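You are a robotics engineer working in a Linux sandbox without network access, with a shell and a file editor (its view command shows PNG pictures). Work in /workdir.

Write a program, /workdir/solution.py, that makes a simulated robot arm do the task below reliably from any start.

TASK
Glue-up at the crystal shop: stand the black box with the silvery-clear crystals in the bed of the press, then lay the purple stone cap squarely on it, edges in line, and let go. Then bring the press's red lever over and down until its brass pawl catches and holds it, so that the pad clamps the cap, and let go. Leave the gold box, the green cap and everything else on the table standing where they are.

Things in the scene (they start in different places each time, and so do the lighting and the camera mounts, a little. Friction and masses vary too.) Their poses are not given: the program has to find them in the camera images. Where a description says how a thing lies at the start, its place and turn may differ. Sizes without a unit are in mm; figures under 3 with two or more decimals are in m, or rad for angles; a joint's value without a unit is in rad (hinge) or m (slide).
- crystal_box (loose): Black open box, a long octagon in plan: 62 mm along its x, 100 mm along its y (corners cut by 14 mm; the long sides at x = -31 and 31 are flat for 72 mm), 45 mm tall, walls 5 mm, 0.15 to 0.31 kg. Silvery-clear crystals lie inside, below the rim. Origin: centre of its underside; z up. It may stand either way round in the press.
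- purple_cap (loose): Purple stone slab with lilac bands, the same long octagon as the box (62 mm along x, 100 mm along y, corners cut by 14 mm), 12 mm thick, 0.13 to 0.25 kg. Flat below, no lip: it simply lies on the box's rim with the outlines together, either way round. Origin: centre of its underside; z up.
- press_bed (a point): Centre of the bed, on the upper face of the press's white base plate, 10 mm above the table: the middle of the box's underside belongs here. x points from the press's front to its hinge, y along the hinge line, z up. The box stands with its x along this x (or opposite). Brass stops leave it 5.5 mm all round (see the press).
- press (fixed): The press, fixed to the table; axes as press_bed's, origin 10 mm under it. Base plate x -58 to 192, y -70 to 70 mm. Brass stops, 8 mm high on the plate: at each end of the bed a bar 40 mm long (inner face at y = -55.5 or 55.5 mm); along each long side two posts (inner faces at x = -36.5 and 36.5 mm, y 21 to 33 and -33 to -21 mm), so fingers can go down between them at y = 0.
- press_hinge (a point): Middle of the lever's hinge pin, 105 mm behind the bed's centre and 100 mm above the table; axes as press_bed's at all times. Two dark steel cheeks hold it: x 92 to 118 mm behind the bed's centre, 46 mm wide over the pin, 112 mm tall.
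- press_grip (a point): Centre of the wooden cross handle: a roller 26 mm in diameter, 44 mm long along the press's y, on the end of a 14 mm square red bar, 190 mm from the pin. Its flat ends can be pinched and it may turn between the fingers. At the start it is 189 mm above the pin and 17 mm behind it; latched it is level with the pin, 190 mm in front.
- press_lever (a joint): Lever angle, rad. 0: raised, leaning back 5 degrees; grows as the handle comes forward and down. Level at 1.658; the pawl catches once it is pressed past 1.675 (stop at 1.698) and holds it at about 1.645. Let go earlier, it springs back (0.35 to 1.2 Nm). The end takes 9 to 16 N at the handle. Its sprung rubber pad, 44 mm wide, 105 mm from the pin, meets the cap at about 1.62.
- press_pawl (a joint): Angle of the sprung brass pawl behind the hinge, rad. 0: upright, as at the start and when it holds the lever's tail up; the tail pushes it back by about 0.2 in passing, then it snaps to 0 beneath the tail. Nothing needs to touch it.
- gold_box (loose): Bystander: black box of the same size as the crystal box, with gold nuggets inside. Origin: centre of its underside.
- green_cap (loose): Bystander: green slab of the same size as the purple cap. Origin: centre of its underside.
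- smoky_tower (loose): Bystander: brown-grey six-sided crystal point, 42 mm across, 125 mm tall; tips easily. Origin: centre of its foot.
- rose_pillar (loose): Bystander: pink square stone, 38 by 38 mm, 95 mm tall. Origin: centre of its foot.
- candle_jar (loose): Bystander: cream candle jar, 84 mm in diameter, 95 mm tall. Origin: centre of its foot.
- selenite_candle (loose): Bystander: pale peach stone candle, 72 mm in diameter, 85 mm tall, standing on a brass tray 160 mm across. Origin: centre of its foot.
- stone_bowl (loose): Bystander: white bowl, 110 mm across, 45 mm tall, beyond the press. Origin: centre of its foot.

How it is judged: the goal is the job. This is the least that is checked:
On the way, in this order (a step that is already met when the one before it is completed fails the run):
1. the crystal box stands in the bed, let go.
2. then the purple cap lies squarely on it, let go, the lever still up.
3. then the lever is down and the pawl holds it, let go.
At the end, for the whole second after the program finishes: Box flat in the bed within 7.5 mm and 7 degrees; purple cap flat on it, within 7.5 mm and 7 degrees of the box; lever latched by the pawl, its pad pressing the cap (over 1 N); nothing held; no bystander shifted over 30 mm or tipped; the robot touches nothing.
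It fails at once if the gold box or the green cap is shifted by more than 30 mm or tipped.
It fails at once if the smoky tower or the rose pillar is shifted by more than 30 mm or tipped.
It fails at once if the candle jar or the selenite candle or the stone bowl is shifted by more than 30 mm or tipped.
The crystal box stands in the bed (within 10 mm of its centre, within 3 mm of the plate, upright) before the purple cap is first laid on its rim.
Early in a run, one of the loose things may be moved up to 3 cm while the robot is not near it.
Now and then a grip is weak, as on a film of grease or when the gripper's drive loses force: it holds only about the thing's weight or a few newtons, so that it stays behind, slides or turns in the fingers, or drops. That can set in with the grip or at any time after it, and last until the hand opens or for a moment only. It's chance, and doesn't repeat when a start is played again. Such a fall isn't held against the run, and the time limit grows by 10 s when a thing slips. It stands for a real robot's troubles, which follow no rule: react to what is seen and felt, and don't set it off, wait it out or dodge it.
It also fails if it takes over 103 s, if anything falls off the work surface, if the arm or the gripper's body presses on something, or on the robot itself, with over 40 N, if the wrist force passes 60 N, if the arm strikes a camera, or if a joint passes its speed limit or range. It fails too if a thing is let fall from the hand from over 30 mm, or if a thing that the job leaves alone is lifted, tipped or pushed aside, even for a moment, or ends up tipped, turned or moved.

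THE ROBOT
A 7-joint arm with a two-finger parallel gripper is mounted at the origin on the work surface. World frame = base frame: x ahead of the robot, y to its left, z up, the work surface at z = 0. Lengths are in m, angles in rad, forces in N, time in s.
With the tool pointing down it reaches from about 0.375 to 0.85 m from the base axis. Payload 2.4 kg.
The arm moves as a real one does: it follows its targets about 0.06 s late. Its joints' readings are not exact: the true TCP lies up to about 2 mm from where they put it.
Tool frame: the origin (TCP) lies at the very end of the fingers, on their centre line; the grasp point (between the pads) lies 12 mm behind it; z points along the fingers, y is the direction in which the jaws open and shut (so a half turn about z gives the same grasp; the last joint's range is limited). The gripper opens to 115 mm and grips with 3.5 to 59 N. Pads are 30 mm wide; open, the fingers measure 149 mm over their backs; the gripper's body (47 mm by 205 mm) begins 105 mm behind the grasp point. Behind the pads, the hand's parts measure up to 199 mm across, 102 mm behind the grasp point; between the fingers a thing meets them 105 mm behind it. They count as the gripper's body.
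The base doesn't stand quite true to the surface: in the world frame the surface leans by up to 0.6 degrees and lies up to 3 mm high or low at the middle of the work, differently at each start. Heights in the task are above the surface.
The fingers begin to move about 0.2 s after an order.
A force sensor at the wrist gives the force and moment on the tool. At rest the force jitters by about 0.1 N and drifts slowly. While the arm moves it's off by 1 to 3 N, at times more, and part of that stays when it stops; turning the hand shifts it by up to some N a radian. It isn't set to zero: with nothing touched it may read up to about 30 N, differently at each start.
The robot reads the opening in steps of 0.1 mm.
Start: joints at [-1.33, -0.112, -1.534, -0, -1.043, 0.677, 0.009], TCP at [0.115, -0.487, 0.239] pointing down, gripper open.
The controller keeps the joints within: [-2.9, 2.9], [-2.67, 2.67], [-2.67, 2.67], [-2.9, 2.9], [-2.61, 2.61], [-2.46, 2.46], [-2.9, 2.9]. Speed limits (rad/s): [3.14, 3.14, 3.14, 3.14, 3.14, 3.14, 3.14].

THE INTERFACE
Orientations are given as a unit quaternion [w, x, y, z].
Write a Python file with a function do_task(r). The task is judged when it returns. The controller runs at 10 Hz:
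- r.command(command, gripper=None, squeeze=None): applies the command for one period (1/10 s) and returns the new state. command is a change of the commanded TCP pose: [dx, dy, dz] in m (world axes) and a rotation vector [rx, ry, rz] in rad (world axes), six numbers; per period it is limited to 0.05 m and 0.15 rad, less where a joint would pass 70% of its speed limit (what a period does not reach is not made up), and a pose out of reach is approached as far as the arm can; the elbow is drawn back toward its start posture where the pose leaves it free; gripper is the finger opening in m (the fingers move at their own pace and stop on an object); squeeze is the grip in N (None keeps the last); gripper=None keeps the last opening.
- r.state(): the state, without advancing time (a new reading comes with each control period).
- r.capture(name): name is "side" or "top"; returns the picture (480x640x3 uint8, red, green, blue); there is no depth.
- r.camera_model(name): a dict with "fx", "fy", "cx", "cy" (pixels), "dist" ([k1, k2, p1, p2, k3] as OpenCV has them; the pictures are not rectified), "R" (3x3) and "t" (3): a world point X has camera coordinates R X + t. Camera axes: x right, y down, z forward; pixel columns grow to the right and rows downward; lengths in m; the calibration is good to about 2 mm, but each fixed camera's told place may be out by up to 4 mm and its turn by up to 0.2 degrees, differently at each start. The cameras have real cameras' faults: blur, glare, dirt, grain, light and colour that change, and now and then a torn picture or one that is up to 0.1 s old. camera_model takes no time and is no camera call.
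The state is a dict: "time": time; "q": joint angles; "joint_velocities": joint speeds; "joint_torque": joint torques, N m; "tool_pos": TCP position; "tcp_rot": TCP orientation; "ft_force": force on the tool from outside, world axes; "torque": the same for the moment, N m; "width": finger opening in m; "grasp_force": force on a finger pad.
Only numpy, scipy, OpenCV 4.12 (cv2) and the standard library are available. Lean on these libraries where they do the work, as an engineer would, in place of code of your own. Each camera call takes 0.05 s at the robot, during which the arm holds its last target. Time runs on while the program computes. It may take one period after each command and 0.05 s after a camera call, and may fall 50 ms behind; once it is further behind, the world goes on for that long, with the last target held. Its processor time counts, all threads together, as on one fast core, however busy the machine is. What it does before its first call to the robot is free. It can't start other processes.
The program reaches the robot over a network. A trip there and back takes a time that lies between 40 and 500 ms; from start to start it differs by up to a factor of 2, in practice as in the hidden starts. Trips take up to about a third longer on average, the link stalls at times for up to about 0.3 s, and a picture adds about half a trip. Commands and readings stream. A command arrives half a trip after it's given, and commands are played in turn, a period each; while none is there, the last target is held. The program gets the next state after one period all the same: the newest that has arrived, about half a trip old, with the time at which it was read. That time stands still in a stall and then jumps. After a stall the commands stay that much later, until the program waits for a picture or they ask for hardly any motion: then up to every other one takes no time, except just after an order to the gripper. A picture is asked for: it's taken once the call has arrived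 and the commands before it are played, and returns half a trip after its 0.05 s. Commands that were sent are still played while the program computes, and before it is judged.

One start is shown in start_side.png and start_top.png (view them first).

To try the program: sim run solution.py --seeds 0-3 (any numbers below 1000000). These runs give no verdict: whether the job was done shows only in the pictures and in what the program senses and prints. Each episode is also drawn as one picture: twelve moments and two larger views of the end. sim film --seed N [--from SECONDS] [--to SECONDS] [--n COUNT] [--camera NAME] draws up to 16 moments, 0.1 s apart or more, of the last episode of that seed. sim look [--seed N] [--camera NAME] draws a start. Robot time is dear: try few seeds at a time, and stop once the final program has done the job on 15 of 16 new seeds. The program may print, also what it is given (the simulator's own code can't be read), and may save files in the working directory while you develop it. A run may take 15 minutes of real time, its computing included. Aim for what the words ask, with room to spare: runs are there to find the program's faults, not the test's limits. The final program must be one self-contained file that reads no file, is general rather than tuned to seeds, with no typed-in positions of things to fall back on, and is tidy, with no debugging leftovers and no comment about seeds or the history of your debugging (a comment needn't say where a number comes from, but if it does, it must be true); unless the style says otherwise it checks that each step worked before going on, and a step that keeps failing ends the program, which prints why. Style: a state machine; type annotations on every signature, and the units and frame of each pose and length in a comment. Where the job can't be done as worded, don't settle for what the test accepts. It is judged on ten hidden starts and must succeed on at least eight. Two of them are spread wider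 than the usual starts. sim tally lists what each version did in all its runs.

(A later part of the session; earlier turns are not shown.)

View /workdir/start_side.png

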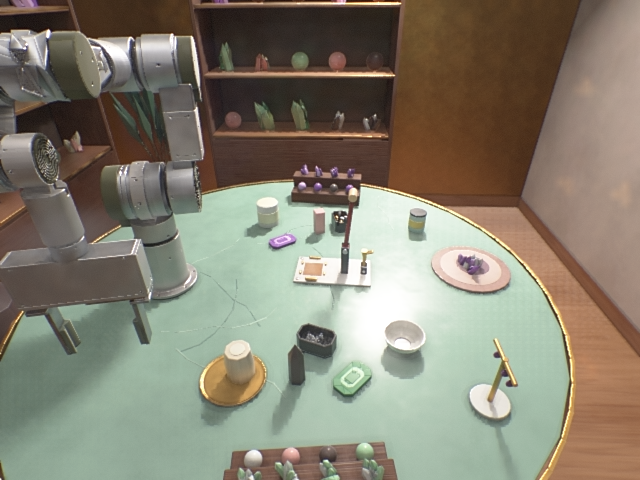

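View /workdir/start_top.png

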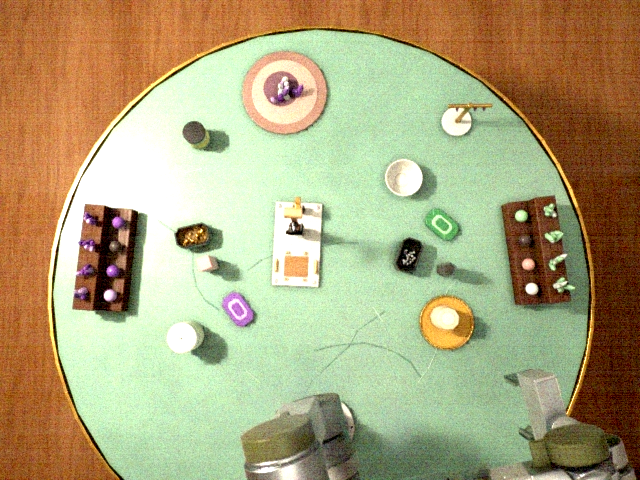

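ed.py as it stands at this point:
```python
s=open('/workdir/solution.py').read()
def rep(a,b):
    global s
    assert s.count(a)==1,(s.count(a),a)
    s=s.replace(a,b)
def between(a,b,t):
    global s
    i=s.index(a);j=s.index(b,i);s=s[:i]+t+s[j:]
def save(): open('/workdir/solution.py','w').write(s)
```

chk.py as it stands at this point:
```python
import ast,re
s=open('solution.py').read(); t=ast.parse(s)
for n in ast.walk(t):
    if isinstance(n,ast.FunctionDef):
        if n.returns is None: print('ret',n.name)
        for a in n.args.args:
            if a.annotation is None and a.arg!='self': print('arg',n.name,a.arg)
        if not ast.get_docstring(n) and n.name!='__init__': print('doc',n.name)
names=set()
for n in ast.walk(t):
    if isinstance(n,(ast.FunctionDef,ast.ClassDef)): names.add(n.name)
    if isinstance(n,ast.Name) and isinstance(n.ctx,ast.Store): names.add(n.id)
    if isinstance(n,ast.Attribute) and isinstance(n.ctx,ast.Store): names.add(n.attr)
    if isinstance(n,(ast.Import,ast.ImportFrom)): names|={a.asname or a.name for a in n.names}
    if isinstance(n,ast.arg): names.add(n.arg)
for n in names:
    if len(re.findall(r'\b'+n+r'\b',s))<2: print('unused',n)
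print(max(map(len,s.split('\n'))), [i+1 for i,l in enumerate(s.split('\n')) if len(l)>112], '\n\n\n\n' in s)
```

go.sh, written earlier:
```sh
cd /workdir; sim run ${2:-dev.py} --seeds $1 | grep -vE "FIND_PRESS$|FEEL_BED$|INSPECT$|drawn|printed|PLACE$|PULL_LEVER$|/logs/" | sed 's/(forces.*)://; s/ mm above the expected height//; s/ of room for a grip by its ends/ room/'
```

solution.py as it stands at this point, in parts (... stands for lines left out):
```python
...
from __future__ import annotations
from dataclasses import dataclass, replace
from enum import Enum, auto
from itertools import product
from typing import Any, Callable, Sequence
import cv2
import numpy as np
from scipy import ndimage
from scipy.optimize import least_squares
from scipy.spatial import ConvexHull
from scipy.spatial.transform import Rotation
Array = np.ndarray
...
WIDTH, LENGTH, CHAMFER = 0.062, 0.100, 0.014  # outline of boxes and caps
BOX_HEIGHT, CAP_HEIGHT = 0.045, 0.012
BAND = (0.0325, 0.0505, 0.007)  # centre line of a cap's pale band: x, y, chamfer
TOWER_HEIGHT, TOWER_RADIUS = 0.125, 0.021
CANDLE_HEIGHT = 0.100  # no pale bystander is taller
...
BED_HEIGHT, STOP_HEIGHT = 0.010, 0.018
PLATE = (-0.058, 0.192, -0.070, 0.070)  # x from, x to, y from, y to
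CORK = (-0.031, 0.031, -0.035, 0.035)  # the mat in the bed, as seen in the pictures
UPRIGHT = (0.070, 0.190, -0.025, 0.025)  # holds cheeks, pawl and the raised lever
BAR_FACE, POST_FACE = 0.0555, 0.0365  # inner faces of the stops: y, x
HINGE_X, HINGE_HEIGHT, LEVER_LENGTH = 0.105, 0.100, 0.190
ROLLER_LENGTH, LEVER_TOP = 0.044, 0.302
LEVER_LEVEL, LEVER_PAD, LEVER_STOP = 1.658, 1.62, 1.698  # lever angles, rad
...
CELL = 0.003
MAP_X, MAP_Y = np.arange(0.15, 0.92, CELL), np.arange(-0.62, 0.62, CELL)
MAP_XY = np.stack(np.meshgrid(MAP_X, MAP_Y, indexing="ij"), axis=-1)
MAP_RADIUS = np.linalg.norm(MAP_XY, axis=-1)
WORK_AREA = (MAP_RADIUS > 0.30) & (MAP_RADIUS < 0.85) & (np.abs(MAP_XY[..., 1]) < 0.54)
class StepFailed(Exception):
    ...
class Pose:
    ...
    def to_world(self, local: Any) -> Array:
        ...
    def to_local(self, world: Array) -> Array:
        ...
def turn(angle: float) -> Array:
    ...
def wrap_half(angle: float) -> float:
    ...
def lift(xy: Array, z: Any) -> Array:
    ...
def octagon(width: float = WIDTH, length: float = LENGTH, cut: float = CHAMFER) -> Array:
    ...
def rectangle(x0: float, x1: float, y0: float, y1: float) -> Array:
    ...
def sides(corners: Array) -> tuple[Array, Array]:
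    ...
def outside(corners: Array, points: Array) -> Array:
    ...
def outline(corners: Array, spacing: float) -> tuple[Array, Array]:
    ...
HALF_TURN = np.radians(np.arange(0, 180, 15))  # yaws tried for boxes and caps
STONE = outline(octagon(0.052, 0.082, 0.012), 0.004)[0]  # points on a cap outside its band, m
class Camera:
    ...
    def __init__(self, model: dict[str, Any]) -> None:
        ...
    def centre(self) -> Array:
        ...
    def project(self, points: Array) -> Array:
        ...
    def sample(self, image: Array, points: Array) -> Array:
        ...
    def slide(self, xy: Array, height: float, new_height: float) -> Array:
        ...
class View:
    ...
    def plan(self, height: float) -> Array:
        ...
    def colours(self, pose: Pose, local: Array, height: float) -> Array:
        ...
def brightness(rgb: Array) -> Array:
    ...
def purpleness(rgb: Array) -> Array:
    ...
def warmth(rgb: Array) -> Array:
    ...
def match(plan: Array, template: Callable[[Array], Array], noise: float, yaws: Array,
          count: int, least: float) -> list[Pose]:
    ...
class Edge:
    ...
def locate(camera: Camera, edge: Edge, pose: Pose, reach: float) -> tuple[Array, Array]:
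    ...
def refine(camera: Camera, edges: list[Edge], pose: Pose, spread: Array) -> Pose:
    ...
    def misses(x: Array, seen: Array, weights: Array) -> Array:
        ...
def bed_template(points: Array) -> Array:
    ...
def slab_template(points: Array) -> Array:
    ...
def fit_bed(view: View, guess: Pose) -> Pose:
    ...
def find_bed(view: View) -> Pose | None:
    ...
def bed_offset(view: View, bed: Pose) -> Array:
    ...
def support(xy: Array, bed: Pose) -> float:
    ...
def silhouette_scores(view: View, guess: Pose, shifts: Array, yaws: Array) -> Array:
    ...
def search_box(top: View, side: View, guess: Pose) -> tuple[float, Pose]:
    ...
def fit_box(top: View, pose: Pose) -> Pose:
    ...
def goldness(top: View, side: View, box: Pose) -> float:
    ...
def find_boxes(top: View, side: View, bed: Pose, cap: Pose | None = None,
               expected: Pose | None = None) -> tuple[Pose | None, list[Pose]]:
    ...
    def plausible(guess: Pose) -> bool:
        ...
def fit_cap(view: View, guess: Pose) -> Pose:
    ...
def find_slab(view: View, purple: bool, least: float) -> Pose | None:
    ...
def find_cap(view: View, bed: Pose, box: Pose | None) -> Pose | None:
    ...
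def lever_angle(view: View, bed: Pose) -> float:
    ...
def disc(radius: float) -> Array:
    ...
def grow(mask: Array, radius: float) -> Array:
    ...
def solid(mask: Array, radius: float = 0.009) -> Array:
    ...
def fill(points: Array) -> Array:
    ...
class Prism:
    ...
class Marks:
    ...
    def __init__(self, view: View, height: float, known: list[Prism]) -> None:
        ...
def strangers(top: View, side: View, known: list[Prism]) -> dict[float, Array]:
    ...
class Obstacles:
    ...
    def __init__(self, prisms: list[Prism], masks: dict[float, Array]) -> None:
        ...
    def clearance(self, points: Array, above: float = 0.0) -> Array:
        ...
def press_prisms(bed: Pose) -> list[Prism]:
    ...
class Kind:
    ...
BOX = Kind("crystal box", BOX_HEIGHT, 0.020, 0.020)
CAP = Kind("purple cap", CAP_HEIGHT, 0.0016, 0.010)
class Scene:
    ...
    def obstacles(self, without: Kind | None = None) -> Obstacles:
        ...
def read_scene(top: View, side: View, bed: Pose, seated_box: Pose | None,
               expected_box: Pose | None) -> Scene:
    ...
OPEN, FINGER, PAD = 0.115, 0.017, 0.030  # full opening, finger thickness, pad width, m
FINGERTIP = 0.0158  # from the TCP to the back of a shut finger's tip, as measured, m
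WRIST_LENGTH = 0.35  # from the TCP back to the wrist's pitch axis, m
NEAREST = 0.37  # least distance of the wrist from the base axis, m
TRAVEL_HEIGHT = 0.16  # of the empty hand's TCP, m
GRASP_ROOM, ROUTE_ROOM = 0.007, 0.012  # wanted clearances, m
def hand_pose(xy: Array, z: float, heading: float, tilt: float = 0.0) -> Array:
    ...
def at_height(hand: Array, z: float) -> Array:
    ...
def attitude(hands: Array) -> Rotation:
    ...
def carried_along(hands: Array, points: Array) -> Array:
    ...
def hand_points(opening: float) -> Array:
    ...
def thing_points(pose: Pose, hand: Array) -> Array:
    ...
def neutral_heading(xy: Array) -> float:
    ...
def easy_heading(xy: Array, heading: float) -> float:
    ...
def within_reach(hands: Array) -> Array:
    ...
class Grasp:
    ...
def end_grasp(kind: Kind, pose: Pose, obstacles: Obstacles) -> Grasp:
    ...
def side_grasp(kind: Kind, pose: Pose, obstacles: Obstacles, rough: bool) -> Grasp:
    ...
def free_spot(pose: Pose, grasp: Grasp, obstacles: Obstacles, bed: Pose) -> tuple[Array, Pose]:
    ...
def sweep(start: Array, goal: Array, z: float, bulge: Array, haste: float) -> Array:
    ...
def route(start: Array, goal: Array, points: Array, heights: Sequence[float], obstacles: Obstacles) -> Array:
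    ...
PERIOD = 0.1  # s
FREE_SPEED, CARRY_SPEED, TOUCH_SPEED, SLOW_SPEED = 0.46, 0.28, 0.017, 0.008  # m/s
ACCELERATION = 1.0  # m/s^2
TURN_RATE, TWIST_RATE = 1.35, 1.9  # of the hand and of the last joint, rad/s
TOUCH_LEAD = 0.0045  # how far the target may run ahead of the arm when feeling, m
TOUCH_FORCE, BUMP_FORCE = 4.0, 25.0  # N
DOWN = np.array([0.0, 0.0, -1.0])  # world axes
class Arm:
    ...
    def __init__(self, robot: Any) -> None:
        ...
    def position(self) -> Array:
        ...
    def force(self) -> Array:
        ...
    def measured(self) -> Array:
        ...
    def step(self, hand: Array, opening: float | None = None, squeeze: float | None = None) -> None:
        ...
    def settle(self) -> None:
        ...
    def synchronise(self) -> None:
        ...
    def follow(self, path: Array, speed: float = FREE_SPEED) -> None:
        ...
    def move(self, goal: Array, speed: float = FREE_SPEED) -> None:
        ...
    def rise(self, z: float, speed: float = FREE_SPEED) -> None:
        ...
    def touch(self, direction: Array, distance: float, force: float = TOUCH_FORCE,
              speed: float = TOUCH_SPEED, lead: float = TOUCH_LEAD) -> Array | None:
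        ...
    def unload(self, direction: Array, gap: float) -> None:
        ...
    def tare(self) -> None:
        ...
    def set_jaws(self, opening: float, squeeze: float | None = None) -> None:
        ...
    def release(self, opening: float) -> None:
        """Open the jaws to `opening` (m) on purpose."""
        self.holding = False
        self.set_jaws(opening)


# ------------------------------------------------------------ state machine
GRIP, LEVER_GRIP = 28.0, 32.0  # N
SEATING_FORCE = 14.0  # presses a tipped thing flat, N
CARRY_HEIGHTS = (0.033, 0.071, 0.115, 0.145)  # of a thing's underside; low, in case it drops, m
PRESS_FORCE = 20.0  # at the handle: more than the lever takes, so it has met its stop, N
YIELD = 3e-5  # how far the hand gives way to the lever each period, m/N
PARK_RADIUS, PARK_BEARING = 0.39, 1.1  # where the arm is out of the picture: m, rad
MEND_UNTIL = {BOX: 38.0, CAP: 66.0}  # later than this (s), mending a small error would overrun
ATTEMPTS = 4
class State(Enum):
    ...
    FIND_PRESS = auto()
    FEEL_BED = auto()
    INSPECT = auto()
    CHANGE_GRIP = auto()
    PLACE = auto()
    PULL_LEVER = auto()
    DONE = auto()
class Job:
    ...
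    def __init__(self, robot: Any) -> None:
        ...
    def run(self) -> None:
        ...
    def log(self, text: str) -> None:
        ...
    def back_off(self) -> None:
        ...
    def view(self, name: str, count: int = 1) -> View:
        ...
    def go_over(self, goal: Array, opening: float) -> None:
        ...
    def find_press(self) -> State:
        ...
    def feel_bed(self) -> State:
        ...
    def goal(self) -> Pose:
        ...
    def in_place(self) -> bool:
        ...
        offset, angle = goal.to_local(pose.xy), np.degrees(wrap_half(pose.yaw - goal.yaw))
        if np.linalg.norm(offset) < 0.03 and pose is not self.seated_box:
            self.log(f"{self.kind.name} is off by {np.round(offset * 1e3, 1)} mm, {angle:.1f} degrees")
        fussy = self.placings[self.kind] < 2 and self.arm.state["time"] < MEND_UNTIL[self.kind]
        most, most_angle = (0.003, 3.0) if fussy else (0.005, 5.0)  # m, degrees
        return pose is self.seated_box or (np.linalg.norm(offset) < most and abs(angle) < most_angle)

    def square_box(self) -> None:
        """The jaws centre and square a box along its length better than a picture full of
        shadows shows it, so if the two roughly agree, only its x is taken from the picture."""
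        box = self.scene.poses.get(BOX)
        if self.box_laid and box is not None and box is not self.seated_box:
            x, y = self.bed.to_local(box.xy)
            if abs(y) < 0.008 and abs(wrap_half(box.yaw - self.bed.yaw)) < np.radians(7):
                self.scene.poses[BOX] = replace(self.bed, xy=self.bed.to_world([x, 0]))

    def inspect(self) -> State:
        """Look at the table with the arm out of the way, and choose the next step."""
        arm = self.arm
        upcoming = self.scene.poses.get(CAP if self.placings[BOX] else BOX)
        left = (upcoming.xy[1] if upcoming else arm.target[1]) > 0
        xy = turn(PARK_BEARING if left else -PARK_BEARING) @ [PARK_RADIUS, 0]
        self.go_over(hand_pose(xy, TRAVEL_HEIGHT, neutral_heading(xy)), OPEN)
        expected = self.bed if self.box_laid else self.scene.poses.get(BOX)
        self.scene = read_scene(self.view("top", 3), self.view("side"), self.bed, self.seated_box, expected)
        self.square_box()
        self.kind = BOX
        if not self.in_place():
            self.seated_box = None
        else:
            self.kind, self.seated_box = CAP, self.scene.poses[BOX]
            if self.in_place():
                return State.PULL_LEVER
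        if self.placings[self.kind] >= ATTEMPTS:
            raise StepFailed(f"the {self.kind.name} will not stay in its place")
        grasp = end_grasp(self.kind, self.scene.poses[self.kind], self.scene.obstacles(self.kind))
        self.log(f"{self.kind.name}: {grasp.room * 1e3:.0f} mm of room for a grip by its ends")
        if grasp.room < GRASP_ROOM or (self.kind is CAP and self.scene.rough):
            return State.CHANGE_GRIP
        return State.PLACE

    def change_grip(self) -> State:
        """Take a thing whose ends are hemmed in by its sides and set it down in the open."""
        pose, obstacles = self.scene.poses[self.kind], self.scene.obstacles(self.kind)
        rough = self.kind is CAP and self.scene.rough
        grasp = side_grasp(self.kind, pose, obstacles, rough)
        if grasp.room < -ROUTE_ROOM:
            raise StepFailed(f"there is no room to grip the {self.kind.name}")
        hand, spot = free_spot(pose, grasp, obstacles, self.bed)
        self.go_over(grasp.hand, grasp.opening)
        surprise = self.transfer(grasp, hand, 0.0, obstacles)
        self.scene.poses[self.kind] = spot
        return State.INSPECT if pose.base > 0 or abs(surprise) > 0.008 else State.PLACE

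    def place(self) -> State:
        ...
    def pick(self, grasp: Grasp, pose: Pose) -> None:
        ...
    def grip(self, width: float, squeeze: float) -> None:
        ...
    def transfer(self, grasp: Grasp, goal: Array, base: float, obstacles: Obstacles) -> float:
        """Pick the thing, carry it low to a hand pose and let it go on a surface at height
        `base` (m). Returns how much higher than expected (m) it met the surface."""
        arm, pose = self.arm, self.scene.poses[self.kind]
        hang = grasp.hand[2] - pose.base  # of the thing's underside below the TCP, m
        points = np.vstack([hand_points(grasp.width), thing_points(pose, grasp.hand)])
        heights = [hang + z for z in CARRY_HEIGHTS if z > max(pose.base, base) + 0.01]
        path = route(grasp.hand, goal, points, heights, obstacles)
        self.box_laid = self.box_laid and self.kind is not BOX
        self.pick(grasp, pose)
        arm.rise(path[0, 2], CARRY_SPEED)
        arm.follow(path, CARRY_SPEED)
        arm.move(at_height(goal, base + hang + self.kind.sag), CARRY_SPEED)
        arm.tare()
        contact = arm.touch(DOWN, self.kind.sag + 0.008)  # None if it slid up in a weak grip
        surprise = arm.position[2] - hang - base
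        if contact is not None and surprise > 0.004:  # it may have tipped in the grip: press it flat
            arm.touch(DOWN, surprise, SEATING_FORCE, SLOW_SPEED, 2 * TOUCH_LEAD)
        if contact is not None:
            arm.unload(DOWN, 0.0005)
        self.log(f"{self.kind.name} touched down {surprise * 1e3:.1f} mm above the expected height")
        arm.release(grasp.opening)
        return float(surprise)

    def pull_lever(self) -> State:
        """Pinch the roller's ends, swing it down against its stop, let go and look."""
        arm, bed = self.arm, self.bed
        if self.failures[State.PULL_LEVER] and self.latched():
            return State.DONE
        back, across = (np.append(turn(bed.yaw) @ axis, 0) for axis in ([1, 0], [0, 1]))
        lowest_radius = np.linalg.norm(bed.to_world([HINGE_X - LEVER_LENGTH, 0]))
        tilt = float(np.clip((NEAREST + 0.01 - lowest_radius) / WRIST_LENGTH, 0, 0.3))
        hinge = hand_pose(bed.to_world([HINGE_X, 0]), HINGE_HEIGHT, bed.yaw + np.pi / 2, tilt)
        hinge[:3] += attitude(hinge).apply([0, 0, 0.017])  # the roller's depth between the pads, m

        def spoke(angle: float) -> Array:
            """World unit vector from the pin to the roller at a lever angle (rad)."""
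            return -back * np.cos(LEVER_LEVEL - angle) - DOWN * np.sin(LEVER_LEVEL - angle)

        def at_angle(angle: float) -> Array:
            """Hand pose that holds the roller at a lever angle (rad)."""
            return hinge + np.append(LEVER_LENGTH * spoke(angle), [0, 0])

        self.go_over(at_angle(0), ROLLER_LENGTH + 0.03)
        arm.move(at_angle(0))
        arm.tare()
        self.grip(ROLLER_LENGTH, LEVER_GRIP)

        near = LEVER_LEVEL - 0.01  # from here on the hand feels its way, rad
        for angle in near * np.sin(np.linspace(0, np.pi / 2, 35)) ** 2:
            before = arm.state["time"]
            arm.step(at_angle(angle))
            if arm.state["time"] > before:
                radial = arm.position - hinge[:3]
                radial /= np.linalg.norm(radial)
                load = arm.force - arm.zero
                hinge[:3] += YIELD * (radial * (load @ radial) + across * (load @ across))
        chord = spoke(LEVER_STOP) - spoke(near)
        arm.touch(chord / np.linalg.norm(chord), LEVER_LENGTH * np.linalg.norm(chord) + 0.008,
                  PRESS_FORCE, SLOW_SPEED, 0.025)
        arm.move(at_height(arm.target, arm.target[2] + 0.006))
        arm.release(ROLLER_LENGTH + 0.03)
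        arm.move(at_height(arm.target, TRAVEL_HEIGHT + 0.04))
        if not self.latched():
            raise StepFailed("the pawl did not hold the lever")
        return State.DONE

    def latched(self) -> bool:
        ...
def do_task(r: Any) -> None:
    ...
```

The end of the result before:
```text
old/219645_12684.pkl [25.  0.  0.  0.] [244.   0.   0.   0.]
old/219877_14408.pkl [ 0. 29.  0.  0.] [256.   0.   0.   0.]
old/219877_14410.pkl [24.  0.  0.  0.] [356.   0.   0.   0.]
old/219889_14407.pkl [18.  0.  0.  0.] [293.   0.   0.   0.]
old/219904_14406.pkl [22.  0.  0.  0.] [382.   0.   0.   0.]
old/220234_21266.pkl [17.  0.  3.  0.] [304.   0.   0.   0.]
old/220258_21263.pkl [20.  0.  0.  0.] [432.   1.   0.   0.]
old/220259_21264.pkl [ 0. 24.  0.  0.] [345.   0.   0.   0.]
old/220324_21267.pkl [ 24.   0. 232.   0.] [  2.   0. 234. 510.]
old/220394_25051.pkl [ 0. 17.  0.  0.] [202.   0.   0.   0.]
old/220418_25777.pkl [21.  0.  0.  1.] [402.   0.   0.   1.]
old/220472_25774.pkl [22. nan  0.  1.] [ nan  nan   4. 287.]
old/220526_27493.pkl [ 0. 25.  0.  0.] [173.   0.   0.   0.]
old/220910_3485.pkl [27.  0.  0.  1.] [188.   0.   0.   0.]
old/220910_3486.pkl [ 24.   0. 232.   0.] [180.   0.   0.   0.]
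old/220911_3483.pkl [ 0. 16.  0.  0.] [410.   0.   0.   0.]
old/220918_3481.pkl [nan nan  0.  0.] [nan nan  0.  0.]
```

```bash
cd /workdir && cat > e3.py <<'EOF'
from ed import *
s=open('solution.py').read()
a=s.index('    def square_box('); b=s.index('    def inspect(')
rep(s[a:b],'''    def square_box(self) -> None:
        """The jaws centre and square a box along its length better than a picture full of
        shadows shows it. So if the two roughly agree, the picture only has a say in its x."""
        box = self.scene.poses.get(BOX)
        if self.box_laid and box is not None and box is not self.seated_box:
            x, y = self.bed.to_local(box.xy)
            if max(abs(x), abs(y)) < 0.01 and abs(wrap_half(box.yaw - self.bed.yaw)) < np.radians(20):
                self.scene.poses[BOX] = replace(self.bed, xy=self.bed.to_world([0.6 * x, 0]))

''')
a=s.index('        arm.move(at_height(goal, base + hang + self.kind.sag)'); b=s.index('    def pull_lever(')
rep(s[a:b],'''        goal = at_height(goal, base + hang)
        early = self.touch_down(goal)
        if base == BED_HEIGHT:
            early = self.step_off_post(goal, early)
        if early > EARLY:  # it may have tipped in the grip: press it flat
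            arm.touch(DOWN, early, SEATING_FORCE, SLOW_SPEED, 2 * TOUCH_LEAD)
        if early > -OVERTRAVEL:
            arm.unload(DOWN, 0.0005)
        arm.release(grasp.opening)
        return early

    def touch_down(self, goal: Array) -> float:
        """Lower the held thing to a hand pose by feel. Returns how much higher (m) it landed;
        if it has slid up in a weak grip, the hand goes OVERTRAVEL lower and feels nothing."""
        arm = self.arm
        arm.move(at_height(goal, goal[2] + self.kind.sag), CARRY_SPEED)
        arm.tare()
        contact = arm.touch(DOWN, self.kind.sag + OVERTRAVEL)
        early = -OVERTRAVEL if contact is None else float(contact[2] - goal[2])
        self.log(f"{self.kind.name} touched down {early * 1e3:.1f} mm above the expected height")
        return early

    def step_off_post(self, goal: Array, early: float) -> float:
        """If the box landed about a post's height `early` (m) at a hand pose, try to either
        side for a lower landing, else return there. Returns the last landing's height (m)."""
        if abs(early - (STOP_HEIGHT - BED_HEIGHT)) > EARLY:
            return early
        for shift in (-0.007, 0.007, 0.0):  # along the bed's x, m
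            self.arm.rise(goal[2] + BOX.sag, CARRY_SPEED)
            landing = self.touch_down(hand_pose(goal[:2] + turn(self.bed.yaw) @ [shift, 0], *goal[2:]))
            if landing < early - EARLY:
                break
        return landing

''')
rep('''SEATING_FORCE =''','''EARLY, OVERTRAVEL = 0.004, 0.008  # how much higher and lower a landing may be than planned, m
SEATING_FORCE =''')
rep('''        surprise = self.transfer(grasp, hand, 0.0, obstacles)
        self.scene.poses[self.kind] = spot
        return State.INSPECT if pose.base > 0 or abs(surprise) > 0.008 else State.PLACE''','''        early = self.transfer(grasp, hand, 0.0, obstacles)
        self.scene.poses[self.kind] = spot
        return State.INSPECT if pose.base > 0 or abs(early) >= OVERTRAVEL else State.PLACE''')
save()
EOF
python e3.py; python chk.py
cat > inj1.txt <<'EOF'

_pl=Job.place
def _place(self):
    if self.kind is BOX and self.placings[BOX]==0:
        p=self.scene.poses[BOX]; self.scene.poses[BOX]=replace(p,xy=p.to_world([0.0075,0]))
    return _pl(self)
Job.place=_place
_st=Arm.step
_n=[0]
def _step(self,hand,opening=None,squeeze=None):
    if self.holding and self.opening<0.04:
        _n[0]+=1
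        if _n[0]==17: print('inject weak lever grip'); squeeze=3.5
    return _st(self,hand,opening,squeeze)
Arm.step=_step
EOF
cat solution.py inj1.txt wrap.txt > dev.py; sh go.sh 22
```

```text
unused do_task
unused annotations
112 [] False
seed 22: stopped at 58.01 s: the program stopped with an error, or used up its computing time (58.01 s, 2.14 s of it while the program computed)
  peaks  {'wrist_N': 26.76, 'joint_speed': 0.35}
    Traceback (most recent call last):
      File "/workdir/dev.py", line 1293, in do_task
        try: j.run()
             ~~~~~^^
      File "/workdir/dev.py", line 976, in run
        state = action()
      File "/workdir/dev.py", line 1238, in pull_lever
        arm.step(at_angle(angle))
        ~~~~~~~~^^^^^^^^^^^^^^^^^
      File "/workdir/dev.py", line 1303, in g
        try: return f(self,*a,**k)
                    ~^^^^^^^^^^^^^
      File "/workdir/dev.py", line 1275, in _step
        _n[0]+=1
    TypeError: can only concatenate str (not "int") to str
     13.1 s  bed felt [-0.3  1.8] mm from where it was seen, table at -2.2 mm
     16.3 s  crystal box: 20 mm room
     27.4 s  crystal box touched down 8.1
     29.8 s  crystal box touched down 7.3
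     32.6 s  crystal box touched down 1.2
     37.0 s  crystal box is off by [-1.8  0. ] mm, 0.0 degrees
     37.0 s  purple cap: 16 mm room
     48.0 s  purple cap touched down -0.2
     52.3 s  purple cap is off by [0.  0.8] mm, -0.4 degrees
1 run
```

```bash
cd /workdir && cat > inj2.txt <<'EOF'

_st=Arm.step
_cnt={'lever':0,'cap':0}
_J=[]
_ii=Job.__init__
def _init(s,r): _ii(s,r); _J.append(s)
Job.__init__=_init
def _step(self,hand,opening=None,squeeze=None):
    j=_J[0]
    if self.holding and self.opening<0.04:
        _cnt['lever']+=1
        if _cnt['lever']==17: print('inject weak lever grip'); squeeze=3.5
    if self.holding and self.opening>0.07 and j.kind is CAP and hand[2]>0.07 and not _cnt['cap'] and np.linalg.norm(hand[:2]-j.scene.poses[CAP].xy)>0.02:
        _cnt['cap']=1; print('inject drop')
    if 0<_cnt['cap']<6:
        _cnt['cap']+=1; o=self.opening
        _st(self,hand,0.106 if _cnt['cap']<6 else o,squeeze); self.opening=o; return
    return _st(self,hand,opening,squeeze)
Arm.step=_step
EOF
cat solution.py inj2.txt wrap.txt > dev.py; sh go.sh 20; ls -t pics | head -1
```

```text
seed 20: ran (94.42 s, 2.56 s of it while the program computed)
  peaks  {'wrist_N': 22.22, 'joint_speed': 0.54}
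     13.3 s  bed felt [0.9 4.4] mm from where it was seen, table at 0.3 mm
     16.4 s  crystal box: 54 mm room
     27.9 s  crystal box touched down 2.0
     32.6 s  crystal box is off by [0.5 0. ] mm, 0.0 degrees
     32.6 s  purple cap: 106 mm room
    inject drop
     42.6 s  PLACE failed: the grip was lost
     47.4 s  crystal box is off by [ 0.5 -0. ] mm, 0.0 degrees
     47.4 s  purple cap: 98 mm room
     56.7 s  PLACE failed: the grip was lost
     61.6 s  crystal box is off by [ 0.4 -0. ] mm, 0.0 degrees
     61.6 s  purple cap: 97 mm room
     74.0 s  purple cap touched down -0.0
     78.7 s  purple cap is off by [0.3 0.4] mm, -0.1 degrees
    inject weak lever grip
     92.8 s  lever seen at 1.65 rad
     92.8 s  done: the cap is clamped on the box
1 run
film_46_20.png
```

```bash
cd /workdir && python - <<'EOF'
import pickle,glob,numpy as np,os
f=max(glob.glob('logs/*.pkl'),key=os.path.getmtime);d=pickle.load(open(f,'rb'));f0=d['L'][0]['ft_force']
for i,l in enumerate(d['L']):
    if (53.5<l['time']<57 or 84<l['time']<93) and i%2==0: print(round(l['time'],1),l['tool_pos'].round(3),(l['ft_force']-f0).round(1),round(l['width']*1e3,1),np.round(l['grasp_force'],1))
EOF
```

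View /workdir/pics/film_46_20.png

```text
53.6 [ 0.581  0.254 -0.   ] [-0.6 -0.6 -0.2] 115.0 0.0
53.8 [ 0.582  0.254 -0.001] [-2.6  0.  12.5] 115.0 6.6
54.0 [ 0.582  0.254 -0.001] [-4.3  0.  18. ] 115.0 9.1
54.2 [ 0.581  0.254 -0.   ] [ 0.  -0.6 -0.9] 115.0 0.0
54.4 [0.581 0.254 0.008] [-0.2 -0.2  0.1] 115.0 0.0
54.6 [0.582 0.254 0.01 ] [-0.2 -0.6 -0.6] 115.0 0.0
54.8 [0.583 0.255 0.005] [-0.7 -0.8 -0.4] 115.0 0.0
55.0 [0.582 0.254 0.002] [-0.3 -1.   0.2] 115.0 0.0
55.2 [0.582 0.254 0.001] [-0.7 -0.9 -0. ] 115.0 0.0
55.4 [0.582 0.254 0.001] [-0.5 -1.  -0.1] 115.0 0.0
55.6 [0.582 0.254 0.001] [-0.3 -0.8 -0. ] 103.6 0.0
55.8 [0.582 0.254 0.001] [-0.6 -0.7  0.1] 99.8 28.0
56.0 [0.582 0.254 0.001] [-0.5 -0.9  0.2] 100.0 6.1
56.2 [0.582 0.254 0.001] [-0.5 -0.8  0.4] 100.0 6.1
56.4 [0.581 0.254 0.001] [-0.8 -1.  -0.9] 100.0 6.1
56.6 [0.577 0.252 0.012] [-1.4 -2.9 -1.5] 95.2 0.0
56.8 [0.584 0.255 0.058] [-0.3 -0.8  0.8] 85.1 0.0
84.0 [0.635 0.012 0.269] [-0.9 -0.7 -1.7] 74.1 0.0
84.3 [0.637 0.012 0.273] [-0.4 -1.2 -0.8] 74.1 0.0
84.5 [0.638 0.013 0.273] [-0.6 -0.8 -0.7] 74.1 0.0
84.7 [0.638 0.013 0.273] [-0.3 -0.8 -0.5] 72.6 0.0
84.9 [0.637 0.013 0.272] [-0.5 -0.8 -0.5] 49.3 0.0
85.1 [0.637 0.015 0.272] [-1.4  0.3 -1.2] 44.0 32.0
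85.2 [0.637 0.015 0.272] [-2.3  2.3 -0.8] 44.0 32.0
85.5 [0.637 0.015 0.272] [-1.   2.7 -1. ] 44.0 32.0
85.7 [0.635 0.015 0.272] [ 2.2  1.5 -4.8] 44.0 31.9
85.8 [0.625 0.012 0.273] [ 2.3  4.3 -6.3] 44.0 32.0
86.0 [0.611 0.008 0.273] [ 3.7  3.6 -6. ] 44.0 32.0
86.2 [0.594 0.003 0.271] [ 3.7  4.6 -5.5] 44.0 32.0
86.4 [ 0.574 -0.003  0.266] [ 4.7  4.6 -4.9] 44.0 32.0
86.7 [ 0.551 -0.01   0.258] [ 4.4  4.6 -2.4] 44.0 32.0
86.8 [ 0.528 -0.017  0.246] [ 2.2  3.5 -1.5] 44.1 3.9
87.0 [ 0.504 -0.024  0.229] [1.7 1.  2.3] 44.1 3.5
87.2 [ 0.484 -0.03   0.208] [-0.3  0.3  3.6] 44.1 3.5
87.5 [ 0.468 -0.035  0.185] [-0.4 -0.2  3.5] 44.1 3.5
87.7 [ 0.456 -0.039  0.161] [ 1.1 -0.2  4.2] 44.1 3.5
87.8 [ 0.448 -0.041  0.138] [ 1.5 -0.1  4.2] 44.1 3.5
88.0 [ 0.443 -0.043  0.118] [ 2.8 -1.5  3.7] 44.1 3.5
88.3 [ 0.44  -0.043  0.102] [ 2.6 -2.7  2.9] 44.1 3.5
88.5 [ 0.439 -0.044  0.091] [ 2.  -4.4  4.1] 44.1 3.5
88.6 [ 0.439 -0.044  0.085] [ 2.7 -5.1  4. ] 44.1 3.5
88.8 [ 0.439 -0.044  0.083] [ 2.  -5.1  4.9] 44.1 3.5
89.0 [ 0.439 -0.044  0.081] [ 2.1 -5.5  4.9] 44.1 3.5
89.2 [ 0.439 -0.044  0.08 ] [ 2.  -5.5  5.7] 44.1 3.5
89.5 [ 0.439 -0.044  0.078] [ 2.2 -5.5  5.6] 44.1 3.5
89.7 [ 0.439 -0.044  0.077] [ 1.8 -5.2  5.5] 44.1 3.5
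89.8 [ 0.439 -0.044  0.075] [ 1.7 -6.1  5.6] 44.1 3.5
90.0 [ 0.439 -0.044  0.073] [ 1.3 -6.4  5.5] 44.0 3.5
90.2 [ 0.439 -0.044  0.072] [ 1.5 -6.   5.3] 44.0 3.5
90.5 [ 0.438 -0.044  0.07 ] [ 1.3 -6.3  5.2] 44.0 3.5
90.7 [ 0.438 -0.044  0.069] [ 1.2 -6.4  5.6] 44.0 3.5
90.8 [ 0.438 -0.044  0.067] [ 1.2 -5.9  6. ] 43.8 3.5
91.0 [ 0.438 -0.044  0.065] [ 1.1 -5.5  5.9] 43.5 3.3
91.2 [ 0.438 -0.044  0.064] [ 1.3 -6.2  4.7] 43.2 3.5
91.5 [ 0.438 -0.044  0.064] [ 2.3 -6.6  3.2] 43.2 3.5
91.7 [ 0.438 -0.043  0.064] [ 2.1 -3.5  2.1] 44.7 1.3
91.8 [ 0.435 -0.041  0.064] [-0.4 -0.4 -0.3] 66.8 0.0
92.0 [ 0.438 -0.042  0.068] [-0.6 -1.  -0.4] 73.9 0.0
92.2 [ 0.439 -0.041  0.07 ] [-0.4 -0.7 -0.6] 74.1 0.0
92.5 [ 0.437 -0.041  0.099] [-1.  -0.7 -1.8] 74.1 0.0
92.7 [ 0.44  -0.042  0.163] [-0.7 -0.5  0.5] 74.1 0.0
```

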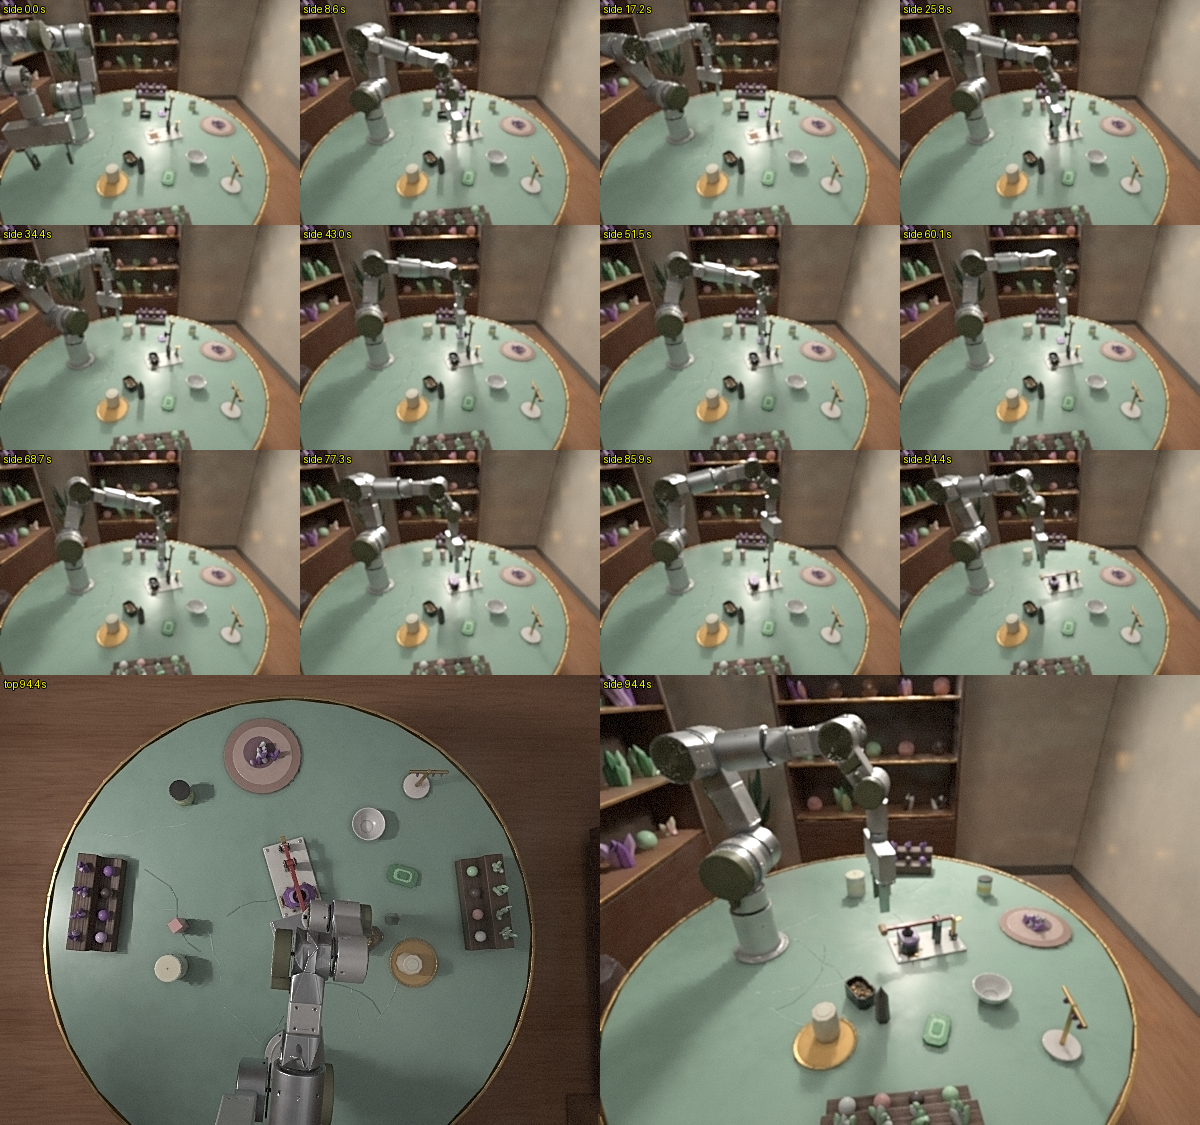

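```bash
cd /workdir && for t in 88 89.5 91.3 94.3; do sim film --seed 20 --from $t --to $t --n 1 --camera side; done; python -c "
import cv2,glob,os,numpy as np
fs=sorted(glob.glob('pics/part_*_20.png'),key=os.path.getmtime)
ims=[cv2.imread(f)[215:295,270:380] for f in fs]+[cv2.imread('pics/film_%d_20.png'%k)[675:,600:][215:295,270:380] for k in (46,42)]
ims=[cv2.resize((255*(i/255.)**.7).astype('uint8'),None,fx=5,fy=5,interpolation=cv2.INTER_CUBIC) for i in ims]
cv2.imwrite('pics/z.png',np.vstack([np.hstack(ims[:3]),np.hstack(ims[3:])]))"
python - <<'EOF'
import pickle,glob,numpy as np,os
for f in sorted(glob.glob('/workdir/old/2209*.pkl'))[:2]:
  d=pickle.load(open(f,'rb'));f0=d['L'][-1]['ft_force']
  for l in d['L'][-55:-12:2]: print(round(l['time'],1),l['tool_pos'].round(4),(l['ft_force']-f0).round(1))
  print()
EOF
```

View /workdir/pics/z.png

```text
picture: /workdir/pics/part_5_20.png
picture: /workdir/pics/part_6_20.png
picture: /workdir/pics/part_7_20.png
picture: /workdir/pics/part_8_20.png
56.8 [ 0.4491 -0.0148  0.1893] [ 1.6 -2.9  2.9]
57.0 [ 0.4359 -0.011   0.1662] [ 1.1 -2.8  3.7]
57.2 [ 0.4267 -0.0083  0.1437] [ 1.8 -2.2  3.7]
57.4 [ 0.4212 -0.0066  0.1243] [ 2.1 -1.   2.9]
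57.6 [ 0.4184 -0.0057  0.1085] [ 2.1 -1.8  2.6]
57.8 [ 0.4171 -0.0053  0.0965] [ 0.8 -0.4  3.1]
58.0 [ 0.4167 -0.0051  0.0893] [ 0.7 -0.6  3.3]
58.2 [ 0.4166 -0.005   0.0869] [ 0.7 -0.7  3.5]
58.4 [ 0.4165 -0.005   0.0854] [ 0.2 -0.7  4.2]
58.6 [ 0.4165 -0.005   0.0838] [ 0.2 -0.7  4.5]
58.8 [ 0.4165 -0.005   0.0823] [ 0.4 -0.3  4.7]
59.0 [ 0.4165 -0.005   0.0806] [ 0.  -0.3  4.9]
59.2 [ 0.4165 -0.005   0.0791] [ 0.3 -0.4  5.2]
59.4 [ 0.4165 -0.005   0.0775] [-0.1 -0.1  5.5]
59.6 [ 0.4166 -0.005   0.0763] [-0.7 -0.2  8.1]
59.8 [ 0.4166 -0.005   0.0748] [-0.9  0.2  8.2]
60.0 [ 0.4167 -0.005   0.0734] [-1.1 -0.3  9.1]
60.2 [ 0.4167 -0.005   0.0718] [-0.9  0.3  9.9]
60.4 [ 0.4168 -0.005   0.0703] [-1.6 -0.4 14.9]
60.6 [ 0.4168 -0.005   0.0703] [-3.4 -0.1 20.7]
60.8 [ 0.4167 -0.005   0.0727] [1.4 0.3 5.6]
61.0 [ 0.4165 -0.005   0.0778] [3.5 0.7 2.2]

54.3 [ 0.3994 -0.1074  0.1794] [-1.9  1.2  5.6]
54.5 [ 0.388  -0.1094  0.1565] [-0.8 -0.1  6.3]
54.7 [ 0.3809 -0.1107  0.1359] [0.4 0.6 5.9]
54.9 [ 0.3764 -0.1114  0.1167] [-0.9 -0.6  6. ]
55.1 [ 0.3746 -0.1118  0.104 ] [-2.3 -0.4  6.4]
55.3 [ 0.3738 -0.1119  0.0946] [-1.2 -0.4  5.9]
55.5 [ 0.3736 -0.112   0.0898] [-2.  -0.3  6. ]
55.7 [ 0.3735 -0.112   0.0886] [-2.5  0.2  7. ]
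55.9 [ 0.3735 -0.112   0.087 ] [-2.5 -0.4  7.2]
56.1 [ 0.3735 -0.112   0.0855] [-2.6 -0.4  7.6]
56.3 [ 0.3734 -0.112   0.0839] [-2.9 -0.5  7.8]
56.5 [ 0.3734 -0.112   0.0823] [-2.9 -0.4  7.6]
56.7 [ 0.3735 -0.112   0.0807] [-3.1 -0.3  8.8]
56.9 [ 0.3735 -0.112   0.0795] [-3.4 -0.2 10.3]
57.1 [ 0.3735 -0.112   0.078 ] [-3.8  0.1 11.5]
57.3 [ 0.3735 -0.112   0.0765] [-3.7  0.2 11.9]
57.5 [ 0.3736 -0.112   0.0751] [-3.9  0.2 12.9]
57.6 [ 0.3736 -0.112   0.0743] [-4.   0.5 12.7]
57.9 [ 0.3737 -0.112   0.0736] [-5.   1.2 18.2]
58.1 [ 0.3737 -0.112   0.0735] [-5.8  1.5 22.6]
58.3 [ 0.3737 -0.112   0.0736] [-4.9  1.2 15.1]
58.5 [ 0.3735 -0.112   0.0783] [0.2 1.9 5.4]
```

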